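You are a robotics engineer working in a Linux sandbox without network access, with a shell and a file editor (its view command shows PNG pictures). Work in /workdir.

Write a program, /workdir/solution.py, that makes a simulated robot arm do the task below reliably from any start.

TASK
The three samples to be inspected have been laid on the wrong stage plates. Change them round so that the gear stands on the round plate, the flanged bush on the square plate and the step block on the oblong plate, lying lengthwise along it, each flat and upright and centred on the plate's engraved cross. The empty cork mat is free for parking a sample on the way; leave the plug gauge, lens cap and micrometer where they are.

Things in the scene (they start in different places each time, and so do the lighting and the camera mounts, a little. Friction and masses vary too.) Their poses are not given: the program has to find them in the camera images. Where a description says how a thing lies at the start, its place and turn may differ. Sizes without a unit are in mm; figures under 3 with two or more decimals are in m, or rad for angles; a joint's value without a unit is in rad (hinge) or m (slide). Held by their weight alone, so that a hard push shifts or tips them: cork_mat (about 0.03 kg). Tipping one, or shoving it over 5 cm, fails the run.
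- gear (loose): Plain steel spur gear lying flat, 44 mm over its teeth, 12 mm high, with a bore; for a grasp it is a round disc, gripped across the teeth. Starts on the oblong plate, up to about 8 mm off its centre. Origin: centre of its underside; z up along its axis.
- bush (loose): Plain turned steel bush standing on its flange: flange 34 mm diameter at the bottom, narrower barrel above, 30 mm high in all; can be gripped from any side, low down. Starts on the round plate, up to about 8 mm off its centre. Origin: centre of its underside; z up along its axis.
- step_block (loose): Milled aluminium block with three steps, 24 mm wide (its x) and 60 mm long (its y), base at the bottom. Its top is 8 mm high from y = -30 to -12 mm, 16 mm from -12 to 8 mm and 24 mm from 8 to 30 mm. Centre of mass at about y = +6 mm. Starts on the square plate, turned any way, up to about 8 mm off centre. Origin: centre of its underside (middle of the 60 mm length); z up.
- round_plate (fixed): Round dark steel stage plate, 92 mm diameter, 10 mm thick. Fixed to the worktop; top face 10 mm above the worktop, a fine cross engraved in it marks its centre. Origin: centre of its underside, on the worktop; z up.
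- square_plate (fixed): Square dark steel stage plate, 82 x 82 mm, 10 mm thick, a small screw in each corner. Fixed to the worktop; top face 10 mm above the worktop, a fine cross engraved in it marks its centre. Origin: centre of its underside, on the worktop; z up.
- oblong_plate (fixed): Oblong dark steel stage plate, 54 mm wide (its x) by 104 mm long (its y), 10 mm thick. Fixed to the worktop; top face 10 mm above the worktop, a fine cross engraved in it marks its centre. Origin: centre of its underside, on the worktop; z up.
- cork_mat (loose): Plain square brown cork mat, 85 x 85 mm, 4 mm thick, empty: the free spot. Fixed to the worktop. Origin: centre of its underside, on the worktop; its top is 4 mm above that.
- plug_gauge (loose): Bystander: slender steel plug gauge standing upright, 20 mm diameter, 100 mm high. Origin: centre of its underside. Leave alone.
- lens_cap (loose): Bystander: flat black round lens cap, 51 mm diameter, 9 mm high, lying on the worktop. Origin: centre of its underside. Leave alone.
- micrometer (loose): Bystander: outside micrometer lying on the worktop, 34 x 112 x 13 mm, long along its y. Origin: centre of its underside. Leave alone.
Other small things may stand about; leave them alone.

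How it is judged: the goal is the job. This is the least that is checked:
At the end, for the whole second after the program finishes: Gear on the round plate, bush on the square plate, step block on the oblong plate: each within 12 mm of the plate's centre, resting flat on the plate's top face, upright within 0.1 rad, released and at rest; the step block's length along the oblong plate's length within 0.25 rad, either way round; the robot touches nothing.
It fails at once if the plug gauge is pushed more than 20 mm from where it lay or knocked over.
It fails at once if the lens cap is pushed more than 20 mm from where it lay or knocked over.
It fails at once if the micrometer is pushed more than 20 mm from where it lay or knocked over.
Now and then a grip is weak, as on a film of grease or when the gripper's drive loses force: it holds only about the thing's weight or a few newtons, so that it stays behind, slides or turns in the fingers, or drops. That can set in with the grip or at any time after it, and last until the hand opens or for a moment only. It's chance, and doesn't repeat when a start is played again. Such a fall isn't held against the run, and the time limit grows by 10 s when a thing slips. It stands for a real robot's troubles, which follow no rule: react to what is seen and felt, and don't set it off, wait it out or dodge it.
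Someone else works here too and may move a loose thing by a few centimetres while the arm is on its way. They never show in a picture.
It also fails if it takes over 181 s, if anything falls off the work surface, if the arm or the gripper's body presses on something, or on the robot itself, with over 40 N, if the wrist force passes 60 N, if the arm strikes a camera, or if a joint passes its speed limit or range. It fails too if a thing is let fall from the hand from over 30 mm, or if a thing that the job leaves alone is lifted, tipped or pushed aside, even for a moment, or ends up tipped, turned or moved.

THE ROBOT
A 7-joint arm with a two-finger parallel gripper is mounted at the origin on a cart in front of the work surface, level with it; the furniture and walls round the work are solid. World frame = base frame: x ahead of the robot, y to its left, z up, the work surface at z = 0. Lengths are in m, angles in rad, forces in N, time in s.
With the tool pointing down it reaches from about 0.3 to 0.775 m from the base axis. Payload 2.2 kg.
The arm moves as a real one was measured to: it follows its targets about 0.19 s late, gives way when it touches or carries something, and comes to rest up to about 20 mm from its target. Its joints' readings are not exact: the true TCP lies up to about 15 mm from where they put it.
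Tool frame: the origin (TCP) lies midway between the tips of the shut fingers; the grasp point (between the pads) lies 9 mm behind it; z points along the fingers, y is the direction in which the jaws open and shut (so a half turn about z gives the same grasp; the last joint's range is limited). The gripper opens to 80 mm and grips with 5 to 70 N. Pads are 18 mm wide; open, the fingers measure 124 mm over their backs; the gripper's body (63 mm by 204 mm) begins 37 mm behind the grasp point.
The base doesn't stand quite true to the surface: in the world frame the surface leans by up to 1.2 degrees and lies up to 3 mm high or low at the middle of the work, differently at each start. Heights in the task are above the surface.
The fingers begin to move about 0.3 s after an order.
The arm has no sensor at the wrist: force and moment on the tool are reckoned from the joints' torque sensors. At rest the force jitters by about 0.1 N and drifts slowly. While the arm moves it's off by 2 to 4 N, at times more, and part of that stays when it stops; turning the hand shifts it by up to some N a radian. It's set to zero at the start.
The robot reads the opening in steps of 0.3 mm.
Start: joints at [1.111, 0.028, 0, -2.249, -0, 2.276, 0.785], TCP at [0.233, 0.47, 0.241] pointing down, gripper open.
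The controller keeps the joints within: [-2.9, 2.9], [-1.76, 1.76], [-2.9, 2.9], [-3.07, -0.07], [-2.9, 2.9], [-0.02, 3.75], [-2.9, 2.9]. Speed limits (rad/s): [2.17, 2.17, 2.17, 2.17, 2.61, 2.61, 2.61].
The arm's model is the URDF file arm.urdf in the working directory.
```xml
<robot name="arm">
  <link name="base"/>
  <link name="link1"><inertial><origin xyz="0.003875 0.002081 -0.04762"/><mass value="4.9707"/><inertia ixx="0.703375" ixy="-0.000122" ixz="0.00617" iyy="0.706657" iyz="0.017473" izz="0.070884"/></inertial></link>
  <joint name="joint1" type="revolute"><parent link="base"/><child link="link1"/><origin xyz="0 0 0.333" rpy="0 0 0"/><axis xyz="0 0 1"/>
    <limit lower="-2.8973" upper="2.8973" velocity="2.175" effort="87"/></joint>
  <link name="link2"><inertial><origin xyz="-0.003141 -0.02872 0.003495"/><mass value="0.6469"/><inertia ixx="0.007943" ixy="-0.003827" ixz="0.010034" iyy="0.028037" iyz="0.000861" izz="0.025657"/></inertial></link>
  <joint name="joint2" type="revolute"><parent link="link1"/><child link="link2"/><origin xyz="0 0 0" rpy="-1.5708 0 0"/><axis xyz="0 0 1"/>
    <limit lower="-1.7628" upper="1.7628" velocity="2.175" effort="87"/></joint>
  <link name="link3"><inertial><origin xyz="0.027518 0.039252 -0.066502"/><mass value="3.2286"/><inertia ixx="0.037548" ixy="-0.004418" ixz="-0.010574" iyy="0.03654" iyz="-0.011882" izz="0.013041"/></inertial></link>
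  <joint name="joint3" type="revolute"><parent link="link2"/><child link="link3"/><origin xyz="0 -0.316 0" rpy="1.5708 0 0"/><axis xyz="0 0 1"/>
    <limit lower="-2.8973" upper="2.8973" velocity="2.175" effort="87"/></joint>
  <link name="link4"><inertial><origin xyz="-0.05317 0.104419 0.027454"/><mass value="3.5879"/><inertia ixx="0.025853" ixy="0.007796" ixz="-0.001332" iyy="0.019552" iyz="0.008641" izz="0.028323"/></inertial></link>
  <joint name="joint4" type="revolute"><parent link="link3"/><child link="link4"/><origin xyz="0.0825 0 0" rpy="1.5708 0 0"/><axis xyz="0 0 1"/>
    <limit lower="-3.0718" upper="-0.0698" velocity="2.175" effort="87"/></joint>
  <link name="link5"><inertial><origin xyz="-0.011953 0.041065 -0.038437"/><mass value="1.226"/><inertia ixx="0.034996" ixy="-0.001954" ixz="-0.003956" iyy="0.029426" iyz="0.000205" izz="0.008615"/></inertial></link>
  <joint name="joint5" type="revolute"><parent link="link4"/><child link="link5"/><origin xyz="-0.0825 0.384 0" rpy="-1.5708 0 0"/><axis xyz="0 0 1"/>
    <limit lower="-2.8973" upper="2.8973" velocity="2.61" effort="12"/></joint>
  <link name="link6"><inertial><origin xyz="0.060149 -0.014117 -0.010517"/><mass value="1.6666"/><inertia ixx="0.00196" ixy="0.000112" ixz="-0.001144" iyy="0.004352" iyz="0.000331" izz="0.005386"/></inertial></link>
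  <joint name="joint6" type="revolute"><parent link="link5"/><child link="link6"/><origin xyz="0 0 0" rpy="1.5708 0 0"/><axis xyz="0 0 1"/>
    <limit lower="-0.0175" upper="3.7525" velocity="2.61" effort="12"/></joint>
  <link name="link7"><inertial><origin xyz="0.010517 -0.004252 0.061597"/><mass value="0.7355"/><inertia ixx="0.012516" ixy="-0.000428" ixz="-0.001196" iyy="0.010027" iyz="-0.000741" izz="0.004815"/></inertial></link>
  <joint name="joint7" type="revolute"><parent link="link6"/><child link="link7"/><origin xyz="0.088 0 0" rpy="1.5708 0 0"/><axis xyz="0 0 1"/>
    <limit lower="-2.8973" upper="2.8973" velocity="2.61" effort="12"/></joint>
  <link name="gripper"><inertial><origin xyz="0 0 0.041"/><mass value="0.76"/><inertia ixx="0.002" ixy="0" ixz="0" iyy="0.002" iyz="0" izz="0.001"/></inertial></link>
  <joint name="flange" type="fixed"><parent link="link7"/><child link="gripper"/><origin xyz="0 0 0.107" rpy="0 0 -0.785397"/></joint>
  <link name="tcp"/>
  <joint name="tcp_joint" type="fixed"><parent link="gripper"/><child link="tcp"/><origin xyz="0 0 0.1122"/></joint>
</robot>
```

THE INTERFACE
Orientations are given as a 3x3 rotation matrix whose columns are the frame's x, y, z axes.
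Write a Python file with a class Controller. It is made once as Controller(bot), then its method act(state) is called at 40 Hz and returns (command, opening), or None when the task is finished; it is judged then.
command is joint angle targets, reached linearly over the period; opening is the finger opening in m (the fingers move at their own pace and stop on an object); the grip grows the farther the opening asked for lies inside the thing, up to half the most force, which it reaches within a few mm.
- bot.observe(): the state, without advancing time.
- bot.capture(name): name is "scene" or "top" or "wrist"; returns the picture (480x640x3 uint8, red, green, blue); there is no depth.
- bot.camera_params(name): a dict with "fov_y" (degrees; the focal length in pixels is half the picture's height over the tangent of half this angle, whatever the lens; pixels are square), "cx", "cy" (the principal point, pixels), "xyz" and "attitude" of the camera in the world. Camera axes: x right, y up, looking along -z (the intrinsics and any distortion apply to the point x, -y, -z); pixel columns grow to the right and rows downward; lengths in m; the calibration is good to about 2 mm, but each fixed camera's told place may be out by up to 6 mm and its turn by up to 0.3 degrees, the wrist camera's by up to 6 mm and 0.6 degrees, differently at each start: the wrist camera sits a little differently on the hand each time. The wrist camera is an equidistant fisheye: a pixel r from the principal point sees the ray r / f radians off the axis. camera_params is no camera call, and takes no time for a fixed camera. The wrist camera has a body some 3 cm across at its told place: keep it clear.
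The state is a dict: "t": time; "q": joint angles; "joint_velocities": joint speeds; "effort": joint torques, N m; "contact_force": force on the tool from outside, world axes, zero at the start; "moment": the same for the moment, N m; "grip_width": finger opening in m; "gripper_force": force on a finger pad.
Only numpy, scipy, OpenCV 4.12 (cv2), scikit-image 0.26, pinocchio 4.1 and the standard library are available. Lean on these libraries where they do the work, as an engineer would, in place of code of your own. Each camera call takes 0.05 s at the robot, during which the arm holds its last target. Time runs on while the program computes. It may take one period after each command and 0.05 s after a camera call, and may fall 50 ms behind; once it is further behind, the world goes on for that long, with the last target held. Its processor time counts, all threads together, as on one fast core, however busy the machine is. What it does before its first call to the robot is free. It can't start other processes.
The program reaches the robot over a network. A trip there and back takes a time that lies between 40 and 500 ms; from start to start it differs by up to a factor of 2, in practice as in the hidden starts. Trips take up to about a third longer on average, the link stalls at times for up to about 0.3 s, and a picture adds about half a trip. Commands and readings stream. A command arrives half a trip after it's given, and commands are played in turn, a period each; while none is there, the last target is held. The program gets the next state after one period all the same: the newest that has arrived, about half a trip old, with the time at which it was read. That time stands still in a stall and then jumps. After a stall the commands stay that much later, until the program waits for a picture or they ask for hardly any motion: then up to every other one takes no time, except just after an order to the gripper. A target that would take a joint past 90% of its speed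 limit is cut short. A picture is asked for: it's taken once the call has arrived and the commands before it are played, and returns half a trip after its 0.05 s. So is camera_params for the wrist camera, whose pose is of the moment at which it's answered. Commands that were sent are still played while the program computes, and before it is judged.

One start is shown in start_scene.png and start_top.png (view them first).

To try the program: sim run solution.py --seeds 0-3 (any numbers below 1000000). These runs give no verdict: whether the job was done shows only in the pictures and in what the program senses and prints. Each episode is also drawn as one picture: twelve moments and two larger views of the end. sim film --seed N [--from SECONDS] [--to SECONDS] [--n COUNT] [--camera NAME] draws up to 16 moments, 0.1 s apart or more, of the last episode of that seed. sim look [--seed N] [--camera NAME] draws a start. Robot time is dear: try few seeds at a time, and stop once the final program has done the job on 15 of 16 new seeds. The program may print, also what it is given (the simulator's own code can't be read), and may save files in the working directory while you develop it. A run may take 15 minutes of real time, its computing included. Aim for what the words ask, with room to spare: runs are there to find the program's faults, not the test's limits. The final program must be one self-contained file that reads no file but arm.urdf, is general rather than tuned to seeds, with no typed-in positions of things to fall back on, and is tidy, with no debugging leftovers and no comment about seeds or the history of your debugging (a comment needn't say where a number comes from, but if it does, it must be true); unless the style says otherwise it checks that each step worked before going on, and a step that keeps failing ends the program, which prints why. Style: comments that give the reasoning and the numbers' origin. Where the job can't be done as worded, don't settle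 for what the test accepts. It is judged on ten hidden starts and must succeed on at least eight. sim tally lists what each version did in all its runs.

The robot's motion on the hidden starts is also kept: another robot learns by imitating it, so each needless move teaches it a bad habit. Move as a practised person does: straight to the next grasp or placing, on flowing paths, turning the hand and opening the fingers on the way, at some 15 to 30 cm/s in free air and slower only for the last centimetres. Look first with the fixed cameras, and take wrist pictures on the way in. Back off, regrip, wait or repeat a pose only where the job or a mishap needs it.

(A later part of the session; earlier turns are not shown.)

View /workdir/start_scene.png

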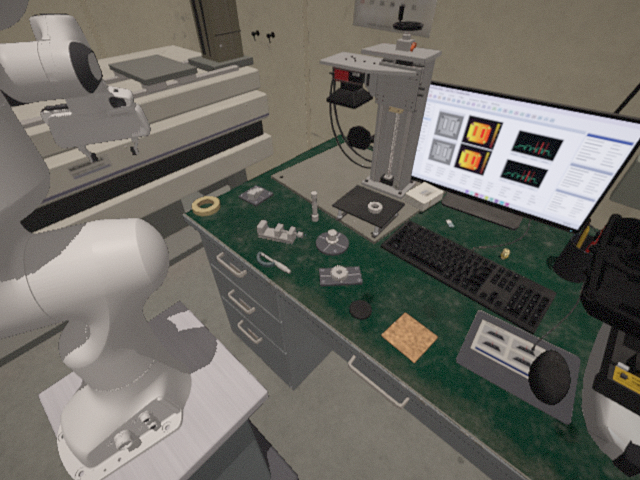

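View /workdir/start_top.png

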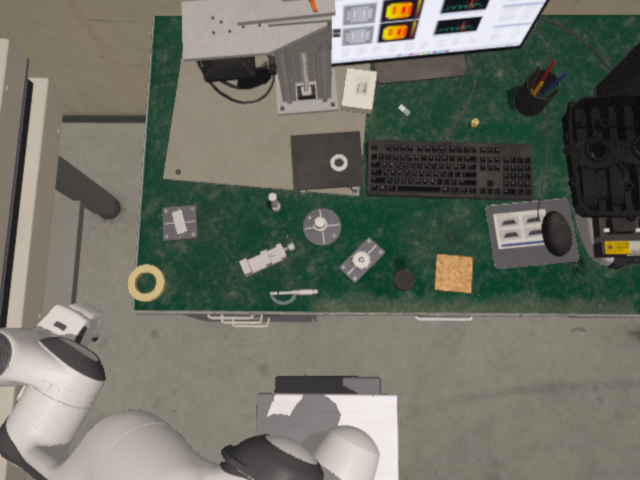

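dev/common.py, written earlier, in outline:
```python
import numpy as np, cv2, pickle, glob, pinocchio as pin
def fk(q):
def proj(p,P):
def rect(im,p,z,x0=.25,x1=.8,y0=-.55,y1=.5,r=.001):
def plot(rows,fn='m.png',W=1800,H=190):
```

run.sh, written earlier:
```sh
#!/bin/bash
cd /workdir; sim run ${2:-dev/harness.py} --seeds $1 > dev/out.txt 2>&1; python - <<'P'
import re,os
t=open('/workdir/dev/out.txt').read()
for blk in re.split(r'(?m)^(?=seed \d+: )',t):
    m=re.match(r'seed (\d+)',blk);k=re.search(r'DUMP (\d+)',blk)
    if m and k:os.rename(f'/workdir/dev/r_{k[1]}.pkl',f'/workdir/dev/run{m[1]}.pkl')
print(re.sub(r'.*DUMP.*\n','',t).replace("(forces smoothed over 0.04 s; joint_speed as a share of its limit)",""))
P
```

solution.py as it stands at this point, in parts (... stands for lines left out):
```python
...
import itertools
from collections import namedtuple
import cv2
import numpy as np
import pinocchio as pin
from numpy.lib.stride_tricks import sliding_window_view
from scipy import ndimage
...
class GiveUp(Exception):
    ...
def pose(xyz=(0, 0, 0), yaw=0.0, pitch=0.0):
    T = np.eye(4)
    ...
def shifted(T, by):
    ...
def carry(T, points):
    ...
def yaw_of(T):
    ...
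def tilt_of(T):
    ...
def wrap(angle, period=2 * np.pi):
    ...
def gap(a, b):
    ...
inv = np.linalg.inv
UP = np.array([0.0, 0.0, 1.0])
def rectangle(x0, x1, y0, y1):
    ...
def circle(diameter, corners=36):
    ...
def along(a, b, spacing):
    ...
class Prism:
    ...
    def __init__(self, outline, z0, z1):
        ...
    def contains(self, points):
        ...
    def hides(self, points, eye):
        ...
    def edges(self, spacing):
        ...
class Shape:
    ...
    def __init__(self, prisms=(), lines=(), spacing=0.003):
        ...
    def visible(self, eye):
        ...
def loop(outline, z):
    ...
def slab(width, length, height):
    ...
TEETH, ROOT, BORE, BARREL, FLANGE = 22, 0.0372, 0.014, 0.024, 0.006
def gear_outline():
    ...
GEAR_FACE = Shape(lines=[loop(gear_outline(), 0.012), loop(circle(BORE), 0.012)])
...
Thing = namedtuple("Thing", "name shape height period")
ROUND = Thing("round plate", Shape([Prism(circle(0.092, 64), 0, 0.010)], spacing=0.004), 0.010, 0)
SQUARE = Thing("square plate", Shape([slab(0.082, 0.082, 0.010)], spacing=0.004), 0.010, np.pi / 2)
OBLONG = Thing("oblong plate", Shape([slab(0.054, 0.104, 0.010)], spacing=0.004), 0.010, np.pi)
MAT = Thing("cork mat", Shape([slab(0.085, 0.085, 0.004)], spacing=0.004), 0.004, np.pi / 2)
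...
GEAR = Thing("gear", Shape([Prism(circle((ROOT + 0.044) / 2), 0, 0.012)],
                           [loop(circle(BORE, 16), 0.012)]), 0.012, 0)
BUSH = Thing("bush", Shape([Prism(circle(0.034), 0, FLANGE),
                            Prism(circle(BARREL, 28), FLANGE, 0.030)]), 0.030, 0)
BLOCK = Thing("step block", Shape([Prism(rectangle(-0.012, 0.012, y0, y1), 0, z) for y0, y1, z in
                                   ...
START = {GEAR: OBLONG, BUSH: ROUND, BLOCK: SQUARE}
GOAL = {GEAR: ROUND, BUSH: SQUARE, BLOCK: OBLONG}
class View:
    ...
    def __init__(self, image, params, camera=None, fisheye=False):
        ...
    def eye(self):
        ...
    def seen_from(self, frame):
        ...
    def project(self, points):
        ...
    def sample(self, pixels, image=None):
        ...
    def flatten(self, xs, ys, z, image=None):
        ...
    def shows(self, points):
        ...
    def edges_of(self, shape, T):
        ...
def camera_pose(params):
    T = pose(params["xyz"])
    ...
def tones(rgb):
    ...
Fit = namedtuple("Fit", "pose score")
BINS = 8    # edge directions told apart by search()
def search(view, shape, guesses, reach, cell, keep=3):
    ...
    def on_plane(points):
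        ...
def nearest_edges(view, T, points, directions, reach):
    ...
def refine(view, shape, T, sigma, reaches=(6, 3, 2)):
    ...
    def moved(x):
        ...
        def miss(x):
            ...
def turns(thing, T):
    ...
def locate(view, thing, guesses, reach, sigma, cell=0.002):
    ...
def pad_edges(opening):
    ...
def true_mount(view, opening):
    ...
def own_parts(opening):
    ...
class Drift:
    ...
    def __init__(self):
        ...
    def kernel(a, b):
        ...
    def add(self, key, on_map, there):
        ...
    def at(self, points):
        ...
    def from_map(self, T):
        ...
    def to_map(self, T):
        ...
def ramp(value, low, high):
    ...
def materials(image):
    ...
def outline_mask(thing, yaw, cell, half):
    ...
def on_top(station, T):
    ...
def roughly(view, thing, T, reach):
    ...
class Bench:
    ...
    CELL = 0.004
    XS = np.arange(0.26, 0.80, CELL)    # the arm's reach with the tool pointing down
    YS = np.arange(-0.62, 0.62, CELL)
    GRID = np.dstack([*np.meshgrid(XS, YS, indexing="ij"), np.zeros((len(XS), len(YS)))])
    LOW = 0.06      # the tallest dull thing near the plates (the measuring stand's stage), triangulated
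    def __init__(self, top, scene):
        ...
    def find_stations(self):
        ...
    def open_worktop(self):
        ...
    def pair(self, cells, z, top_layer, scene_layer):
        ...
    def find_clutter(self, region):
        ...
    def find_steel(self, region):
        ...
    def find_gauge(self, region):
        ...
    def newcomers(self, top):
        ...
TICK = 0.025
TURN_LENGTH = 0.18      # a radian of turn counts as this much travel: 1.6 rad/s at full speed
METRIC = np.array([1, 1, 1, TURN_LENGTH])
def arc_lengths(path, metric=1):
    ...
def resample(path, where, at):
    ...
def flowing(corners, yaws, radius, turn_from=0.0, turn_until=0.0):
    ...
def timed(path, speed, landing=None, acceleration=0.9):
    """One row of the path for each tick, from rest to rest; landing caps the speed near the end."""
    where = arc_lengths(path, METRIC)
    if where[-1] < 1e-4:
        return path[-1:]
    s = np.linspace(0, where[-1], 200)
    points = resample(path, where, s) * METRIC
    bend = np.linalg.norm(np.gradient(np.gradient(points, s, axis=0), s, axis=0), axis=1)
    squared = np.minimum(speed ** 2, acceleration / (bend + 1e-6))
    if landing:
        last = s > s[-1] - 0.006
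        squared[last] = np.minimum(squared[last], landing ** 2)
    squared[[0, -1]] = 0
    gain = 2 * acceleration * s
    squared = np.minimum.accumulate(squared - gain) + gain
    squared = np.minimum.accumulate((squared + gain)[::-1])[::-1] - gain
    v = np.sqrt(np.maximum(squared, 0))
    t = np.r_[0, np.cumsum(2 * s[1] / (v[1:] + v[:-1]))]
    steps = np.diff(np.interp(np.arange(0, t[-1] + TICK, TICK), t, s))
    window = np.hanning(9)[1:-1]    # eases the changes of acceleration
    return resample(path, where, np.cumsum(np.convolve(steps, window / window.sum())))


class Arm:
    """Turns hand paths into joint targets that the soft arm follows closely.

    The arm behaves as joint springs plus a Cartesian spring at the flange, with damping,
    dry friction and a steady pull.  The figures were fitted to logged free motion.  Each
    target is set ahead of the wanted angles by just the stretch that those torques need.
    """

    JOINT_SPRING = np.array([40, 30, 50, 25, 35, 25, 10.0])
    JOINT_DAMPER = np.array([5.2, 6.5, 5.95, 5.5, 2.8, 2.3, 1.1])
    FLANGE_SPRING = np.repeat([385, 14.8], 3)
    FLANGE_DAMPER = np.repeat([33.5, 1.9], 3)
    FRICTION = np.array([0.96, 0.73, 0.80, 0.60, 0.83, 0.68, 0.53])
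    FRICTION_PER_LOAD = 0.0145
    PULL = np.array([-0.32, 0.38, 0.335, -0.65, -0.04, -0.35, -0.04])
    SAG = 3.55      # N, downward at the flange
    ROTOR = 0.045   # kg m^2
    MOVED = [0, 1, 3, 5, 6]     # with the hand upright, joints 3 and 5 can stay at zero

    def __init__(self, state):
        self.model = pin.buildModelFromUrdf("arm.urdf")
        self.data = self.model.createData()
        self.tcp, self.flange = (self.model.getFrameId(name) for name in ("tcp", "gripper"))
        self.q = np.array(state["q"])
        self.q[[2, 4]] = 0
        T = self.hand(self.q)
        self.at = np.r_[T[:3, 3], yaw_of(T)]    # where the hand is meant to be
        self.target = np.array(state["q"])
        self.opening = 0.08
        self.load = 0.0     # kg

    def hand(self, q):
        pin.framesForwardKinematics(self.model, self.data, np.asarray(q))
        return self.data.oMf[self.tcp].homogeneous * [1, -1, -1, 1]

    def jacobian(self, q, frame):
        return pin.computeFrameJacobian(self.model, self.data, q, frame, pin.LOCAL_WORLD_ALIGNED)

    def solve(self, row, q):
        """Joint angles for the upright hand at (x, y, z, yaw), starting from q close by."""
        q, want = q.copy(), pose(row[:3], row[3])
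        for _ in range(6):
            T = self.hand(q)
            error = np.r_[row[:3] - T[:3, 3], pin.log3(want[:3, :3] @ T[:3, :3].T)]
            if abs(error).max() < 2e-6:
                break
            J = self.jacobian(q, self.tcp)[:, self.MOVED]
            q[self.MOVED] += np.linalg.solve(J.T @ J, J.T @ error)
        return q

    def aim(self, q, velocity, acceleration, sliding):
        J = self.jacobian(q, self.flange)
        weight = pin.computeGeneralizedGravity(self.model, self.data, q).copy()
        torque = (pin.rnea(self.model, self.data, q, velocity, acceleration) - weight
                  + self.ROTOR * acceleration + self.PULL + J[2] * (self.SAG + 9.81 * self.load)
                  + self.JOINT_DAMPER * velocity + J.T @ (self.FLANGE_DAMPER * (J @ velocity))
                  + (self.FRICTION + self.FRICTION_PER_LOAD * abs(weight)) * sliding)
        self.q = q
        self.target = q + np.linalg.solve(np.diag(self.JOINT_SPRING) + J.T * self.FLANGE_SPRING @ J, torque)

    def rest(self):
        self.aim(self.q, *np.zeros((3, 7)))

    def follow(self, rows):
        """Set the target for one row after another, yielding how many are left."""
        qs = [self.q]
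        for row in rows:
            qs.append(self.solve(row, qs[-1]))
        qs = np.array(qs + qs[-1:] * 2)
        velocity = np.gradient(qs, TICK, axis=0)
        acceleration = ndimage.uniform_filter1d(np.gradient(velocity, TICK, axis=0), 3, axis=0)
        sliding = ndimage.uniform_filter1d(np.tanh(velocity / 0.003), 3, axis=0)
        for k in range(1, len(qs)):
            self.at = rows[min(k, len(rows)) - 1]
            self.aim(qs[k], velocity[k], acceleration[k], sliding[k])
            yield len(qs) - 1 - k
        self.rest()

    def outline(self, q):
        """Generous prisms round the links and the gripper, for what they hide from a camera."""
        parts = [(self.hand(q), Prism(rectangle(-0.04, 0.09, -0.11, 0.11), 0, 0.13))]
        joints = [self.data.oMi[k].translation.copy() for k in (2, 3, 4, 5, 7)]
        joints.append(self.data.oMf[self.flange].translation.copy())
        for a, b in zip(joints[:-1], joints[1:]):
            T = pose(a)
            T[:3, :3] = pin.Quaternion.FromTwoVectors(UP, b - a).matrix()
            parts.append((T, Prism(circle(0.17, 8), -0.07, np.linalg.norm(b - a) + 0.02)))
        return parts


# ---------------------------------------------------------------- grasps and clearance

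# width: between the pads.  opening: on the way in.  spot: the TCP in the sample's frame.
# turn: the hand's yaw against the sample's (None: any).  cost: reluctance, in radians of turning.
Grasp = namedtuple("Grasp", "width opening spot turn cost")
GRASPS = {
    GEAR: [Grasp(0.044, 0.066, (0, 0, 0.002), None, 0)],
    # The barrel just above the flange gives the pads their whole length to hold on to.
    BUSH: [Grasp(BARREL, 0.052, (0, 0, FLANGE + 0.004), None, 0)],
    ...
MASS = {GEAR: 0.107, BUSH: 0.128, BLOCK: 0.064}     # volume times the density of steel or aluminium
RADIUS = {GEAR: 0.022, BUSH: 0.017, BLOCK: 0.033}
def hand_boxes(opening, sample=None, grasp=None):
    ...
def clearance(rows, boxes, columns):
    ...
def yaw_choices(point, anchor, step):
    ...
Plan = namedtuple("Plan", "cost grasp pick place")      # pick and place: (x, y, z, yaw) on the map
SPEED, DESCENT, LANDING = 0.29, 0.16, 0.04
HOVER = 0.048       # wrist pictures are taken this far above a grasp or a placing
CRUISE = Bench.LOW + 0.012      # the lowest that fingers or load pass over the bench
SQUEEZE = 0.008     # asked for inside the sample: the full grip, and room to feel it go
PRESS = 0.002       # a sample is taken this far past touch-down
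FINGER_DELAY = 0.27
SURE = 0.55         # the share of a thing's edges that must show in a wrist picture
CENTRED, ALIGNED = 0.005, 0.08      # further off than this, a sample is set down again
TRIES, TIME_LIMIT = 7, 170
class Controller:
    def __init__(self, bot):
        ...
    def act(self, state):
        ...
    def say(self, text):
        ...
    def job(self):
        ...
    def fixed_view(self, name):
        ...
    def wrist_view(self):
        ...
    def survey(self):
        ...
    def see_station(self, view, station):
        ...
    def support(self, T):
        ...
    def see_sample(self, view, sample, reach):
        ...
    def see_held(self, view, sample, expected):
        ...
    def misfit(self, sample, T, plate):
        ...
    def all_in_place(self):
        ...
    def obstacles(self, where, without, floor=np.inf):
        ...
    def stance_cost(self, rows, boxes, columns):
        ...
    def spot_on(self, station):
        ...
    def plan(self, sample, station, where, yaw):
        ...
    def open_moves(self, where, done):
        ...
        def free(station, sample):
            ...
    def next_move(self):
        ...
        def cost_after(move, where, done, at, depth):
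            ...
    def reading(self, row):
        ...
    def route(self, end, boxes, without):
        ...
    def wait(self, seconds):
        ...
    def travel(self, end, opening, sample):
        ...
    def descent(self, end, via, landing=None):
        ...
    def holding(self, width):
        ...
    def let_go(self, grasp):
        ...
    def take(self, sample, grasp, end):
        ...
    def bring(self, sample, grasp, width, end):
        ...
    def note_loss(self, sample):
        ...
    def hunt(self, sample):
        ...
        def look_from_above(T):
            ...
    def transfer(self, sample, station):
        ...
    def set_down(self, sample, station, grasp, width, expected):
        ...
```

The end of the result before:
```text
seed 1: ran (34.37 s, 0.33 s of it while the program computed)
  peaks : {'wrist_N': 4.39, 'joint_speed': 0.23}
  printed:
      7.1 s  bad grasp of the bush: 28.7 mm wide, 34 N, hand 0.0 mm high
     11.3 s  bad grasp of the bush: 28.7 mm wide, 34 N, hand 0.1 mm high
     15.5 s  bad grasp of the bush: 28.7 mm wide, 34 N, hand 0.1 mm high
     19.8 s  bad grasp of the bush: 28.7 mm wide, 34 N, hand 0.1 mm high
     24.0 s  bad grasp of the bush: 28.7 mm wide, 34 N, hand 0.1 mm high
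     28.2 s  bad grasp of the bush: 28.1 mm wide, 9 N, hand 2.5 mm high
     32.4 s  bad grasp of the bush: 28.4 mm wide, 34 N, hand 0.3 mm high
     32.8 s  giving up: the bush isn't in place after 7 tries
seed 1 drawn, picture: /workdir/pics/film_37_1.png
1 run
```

```bash
cd /workdir/dev; cat > show.py <<'E'
from common import *
import sys,os
os.chdir('/workdir');exec(open('solution.py').read());os.chdir('dev')
d=pickle.load(open(f'run{sys.argv[1]}.pkl','rb'));L=d['log'];FL=np.diag([1,-1,-1,1.])
t=np.array([l['t'] for l in L]);H=np.array([fk(l['q'])@FL for l in L]);ref=np.array([l['ref'] for l in L]);p=H[:,:3,3]
yaw=np.unwrap([yaw_of(h) for h in H]);v=np.array([np.linalg.norm(pin.computeFrameJacobian(M,D,l['q'],F,pin.LOCAL_WORLD_ALIGNED)[:3]@l['joint_velocities']) for l in L])
plot([('xy',[(t,p[:,0]),(t,p[:,1])]),('z',[(t,np.minimum(p[:,2],.12)),(t,np.minimum(ref[:,2],.12))]),('yaw',[(t,yaw),(t,ref[:,3])]),('speed',[(t,v)]),('w',[(t,[l['grip_width'] for l in L]),(t,[l['w'] for l in L])]),('gf',[(t,[l['gripper_force'] for l in L])]),('F',[(t,[l['contact_force'][k] for l in L]) for k in range(3)]),('cpu',[(t,[l['cpu'] for l in L])])],H=150)
TH={t.name:t for t in [ROUND,SQUARE,OBLONG,MAT,GEAR,BUSH,BLOCK]};ims=[]
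for k,P in enumerate(d['pics']):
    if k<3:continue
    im=P['im'].copy();nx=d['pics'][k+1]['nfit'] if k+1<len(d['pics']) else 999;txt=''
    for n,T,sc,cam,ng in d['fits'][P['nfit']:nx]:
        vw=View(im,d['lens'],cam,True);sh=GEAR_FACE if n=='gear' else TH[n].shape
        for u in vw.project(carry(T,vw.edges_of(sh,T)[0])):cv2.circle(im,tuple(np.int32(u*16)),14,(255,0,0) if TH[n] not in GOAL else (0,0,255),-1,cv2.LINE_AA,4)
        txt+=f' | {n} {sc:.2f} {(T[:3,3]*1000).round(1)} tilt {tilt_of(T):.2f}'
    l=[l for l in L if l['npic']<=k][-1];h=fk(P['st']['q'])@FL
    print(k,P['n'],round(P['st']['t'],1),'err',((h[:3,3]-l['ref'][:3])*1000).round(1),round(wrap(yaw_of(h)-l['ref'][3]),3),round(tilt_of(h),3),txt)
    cv2.putText(im,f"{k} t={P['st']['t']:.1f}",(5,20),0,.6,(255,255,0),2);ims.append(im)
montage([cv2.resize(i,None,fx=.75,fy=.75,interpolation=cv2.INTER_AREA) for i in ims],4,'m2.png')
E
python show.py 1
```

View /workdir/dev/m.png

```bash
cd /workdir; sim film --seed 1 --from 4.2 --to 6.5 --n 6 --camera wrist
```

```text
3 wrist 4.3 err [ 0.   0.1 -0.1] -0.0 0.0  | round plate 0.99 [517.3 319.2   6. ] tilt 0.00 | bush 0.85 [513.7 319.3  17.8] tilt 0.00
4 wrist 8.6 err [-0.4 -0.2  0.2] -0.001 0.001  | round plate 1.00 [517.  318.9   5.9] tilt 0.00 | bush 0.97 [513.4 318.7  17.4] tilt 0.00
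5 wrist 12.8 err [-0.5  0.2  0.3] -0.001 0.0  | round plate 0.98 [517.  318.9   5.8] tilt 0.00 | bush 0.95 [513.4 318.6  17.4] tilt 0.00
6 wrist 17.1 err [-0.5  0.2  0.3] -0.001 0.0  | round plate 0.98 [517.  318.9   5.8] tilt 0.00 | bush 0.95 [513.4 318.6  17.3] tilt 0.00
7 wrist 21.3 err [-0.5  0.2  0.3] -0.001 0.0  | round plate 0.98 [517.  318.9   5.8] tilt 0.00 | bush 0.95 [513.4 318.6  17.4] tilt 0.00
8 wrist 25.5 err [-0.5  0.2  0.3] -0.001 0.0  | round plate 0.98 [517.  318.9   5.8] tilt 0.00 | bush 0.95 [513.4 318.6  17.4] tilt 0.00
9 wrist 29.7 err [-0.5  0.2  0.1] -0.001 0.0  | round plate 0.98 [517.  318.9   5.8] tilt 0.00 | bush 0.97 [513.7 319.1  17.3] tilt 0.00
```

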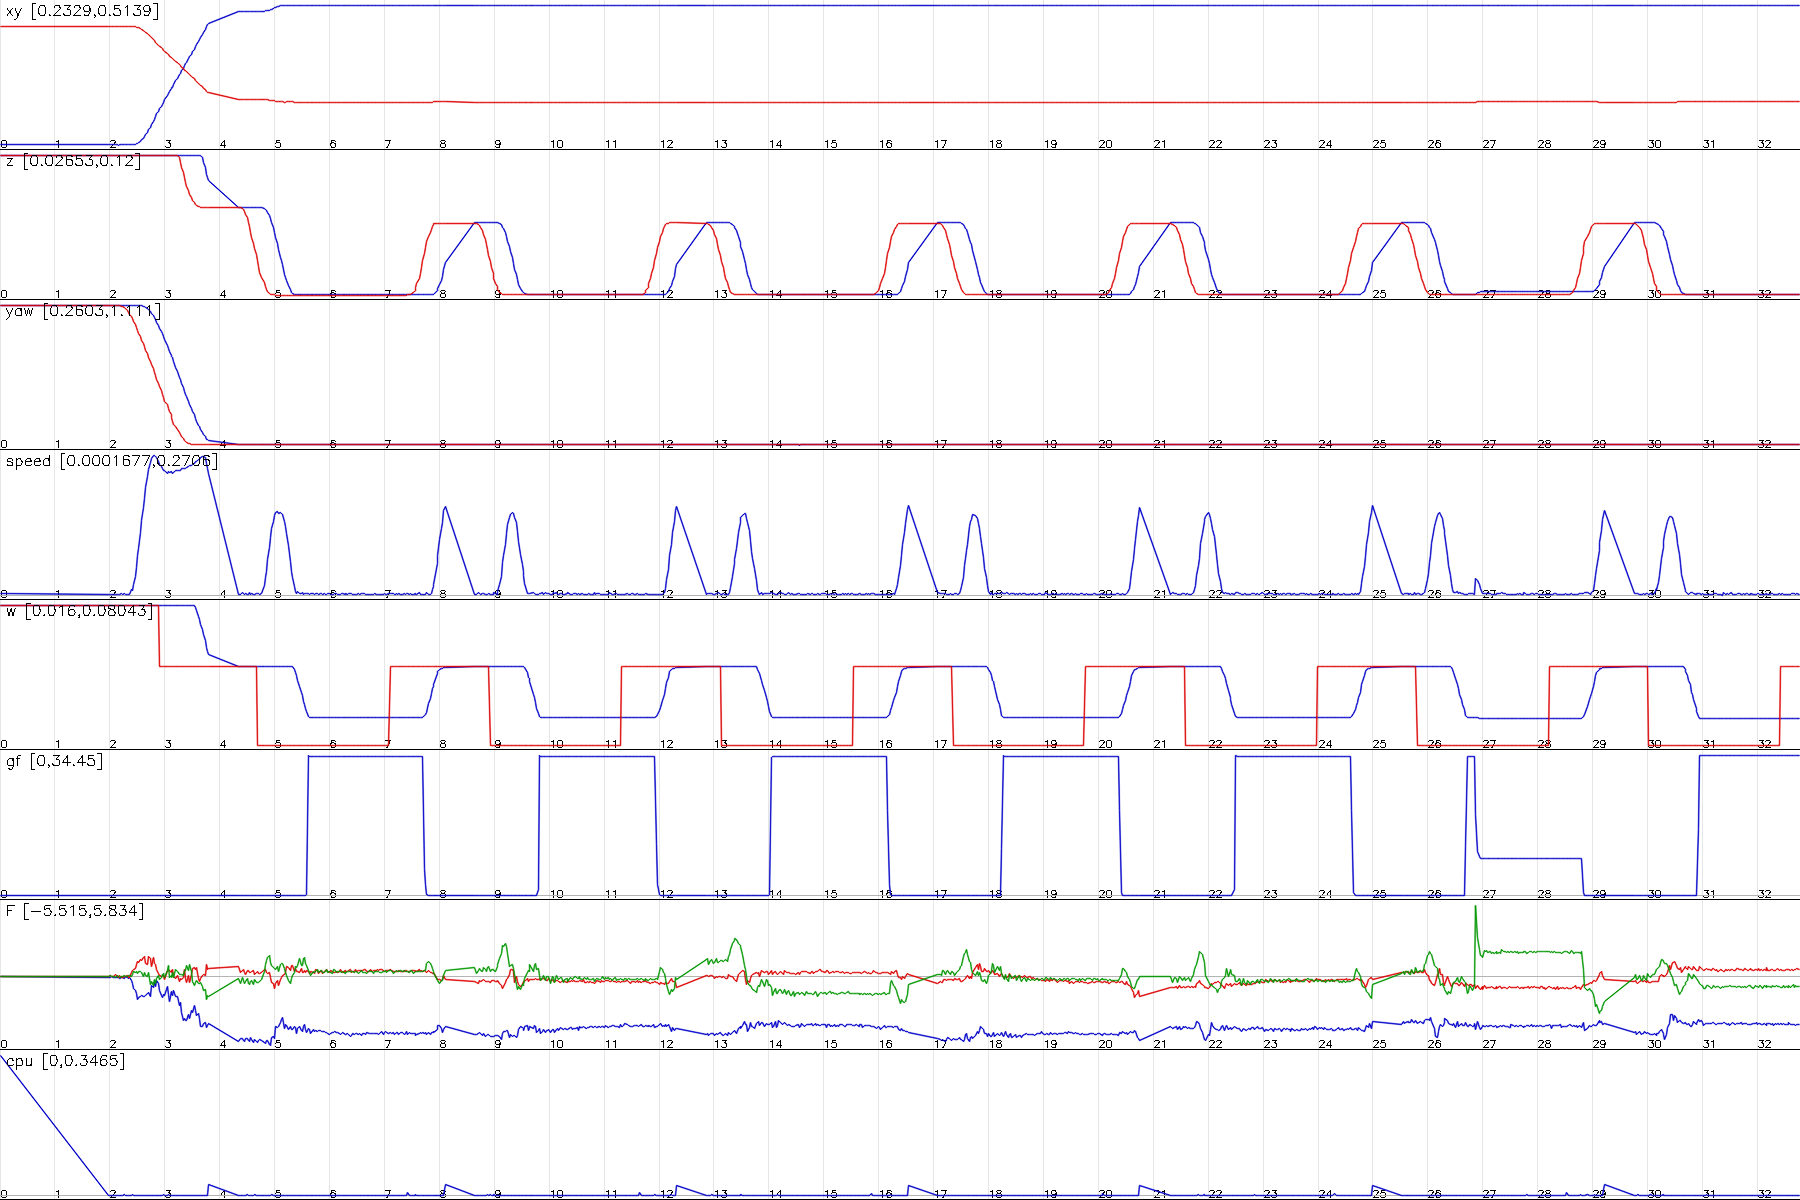

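```text
picture: /workdir/pics/part_0_1.png
```

View /workdir/pics/part_0_1.png

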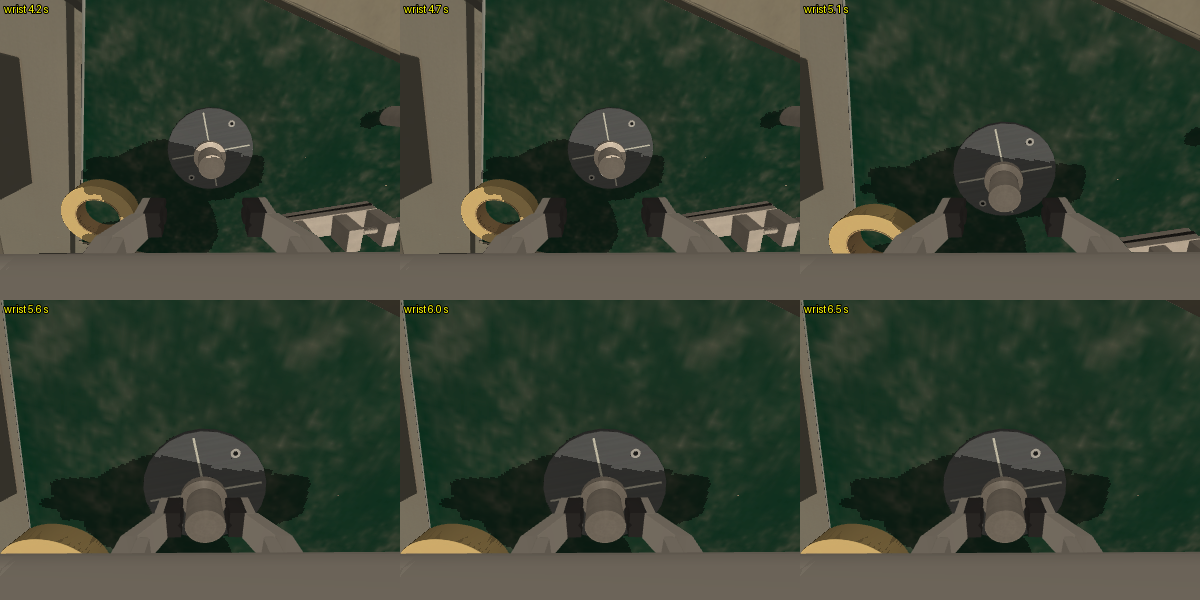

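```bash
cd /workdir; python - <<'E'
s=open('solution.py').read()
s=s.replace('''    # The barrel just above the flange gives the pads their whole length to hold on to.
    BUSH: [Grasp(BARREL, 0.052, (0, 0, FLANGE + 0.004), None, 0)],''','''    BUSH: [Grasp(0.034, 0.058, (0, 0, 0.0015), None, 0)],      # low down, by the flange''')
open('solution.py','w').write(s)
E
dev/run.sh 1; cd dev; python show.py 1
```

View /workdir/dev/m.png

View /workdir/dev/m2.png

```text
seed 1: ran (34.99 s, 0.39 s of it while the program computed)
  peaks : {'wrist_N': 8.57, 'joint_speed': 0.52}
  printed:
     10.2 s  bush set down on the cork mat
     18.1 s  gear set down on the round plate
     25.4 s  step block set down on the oblong plate
     31.8 s  bush set down on the square plate
     33.0 s  wrist camera: bush 1.9 mm off centre
     33.5 s  top camera: step block 1.8 mm off centre
     33.5 s  top camera: gear 2.6 mm off centre
     33.5 s  all three samples are in place
seed 1 drawn, picture: /workdir/pics/film_38_1.png
1 run

3 wrist 4.2 err [0.2 0.1 0. ] -0.0 0.0  | round plate 0.96 [517.5 318.8   6.1] tilt 0.00 | bush 0.96 [513.5 319.   17.6] tilt 0.00
4 wrist 8.9 err [ 0.4 -0.1  0.8] -0.0 0.002  | bush 0.95 [-0.7  0.3 -1.2] tilt 0.00 | cork mat 0.76 [ 534.8 -188.     6.9] tilt 0.01
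5 wrist 12.1 err [-0.2  0.1 -0.1] -0.001 0.001  | oblong plate 0.99 [ 440.9 -302.1    7.7] tilt 0.02 | gear 0.97 [ 436.9 -301.6   19.8] tilt 0.00
6 wrist 16.9 err [ 0.2  0.3 -0.1] 0.0 0.001  | gear 0.97 [-0.   0.  -1.7] tilt 0.02 | round plate 0.93 [517.2 318.4   6. ] tilt 0.01
7 wrist 20.8 err [-0.1 -0.  -0.2] -0.001 0.0  | square plate 0.81 [481.7 -59.8   6.3] tilt 0.02 | step block 0.95 [477.4 -61.4  17.1] tilt 0.00
8 wrist 24.2 err [-0.4  0.1 -1. ] -0.0 0.002  | step block 0.99 [  8.1   0.2 -10. ] tilt 0.01 | oblong plate 0.93 [ 440.7 -302.4    7.4] tilt 0.02
9 wrist 27.4 err [ 0.1 -0.1 -0. ] 0.001 0.0  | cork mat 0.82 [ 534.3 -188.3    6.1] tilt 0.01 | bush 0.92 [ 536.1 -189.    10.9] tilt 0.00
10 wrist 30.5 err [ 0.4 -0.   0.8] 0.0 0.001  | bush 0.97 [-0.3  0.2 -0.9] tilt 0.01 | square plate 1.00 [480.9 -59.6   6.1] tilt 0.01
11 wrist 33.0 err [-0.2 -0.3  0.1] 0.0 0.001  | square plate 0.99 [481.  -59.5   5.9] tilt 0.01 | bush 0.97 [482.7 -60.4  16.9] tilt 0.00
12 top 33.5 err [-0.1 -0.3  0.1] 0.0 0.001
```

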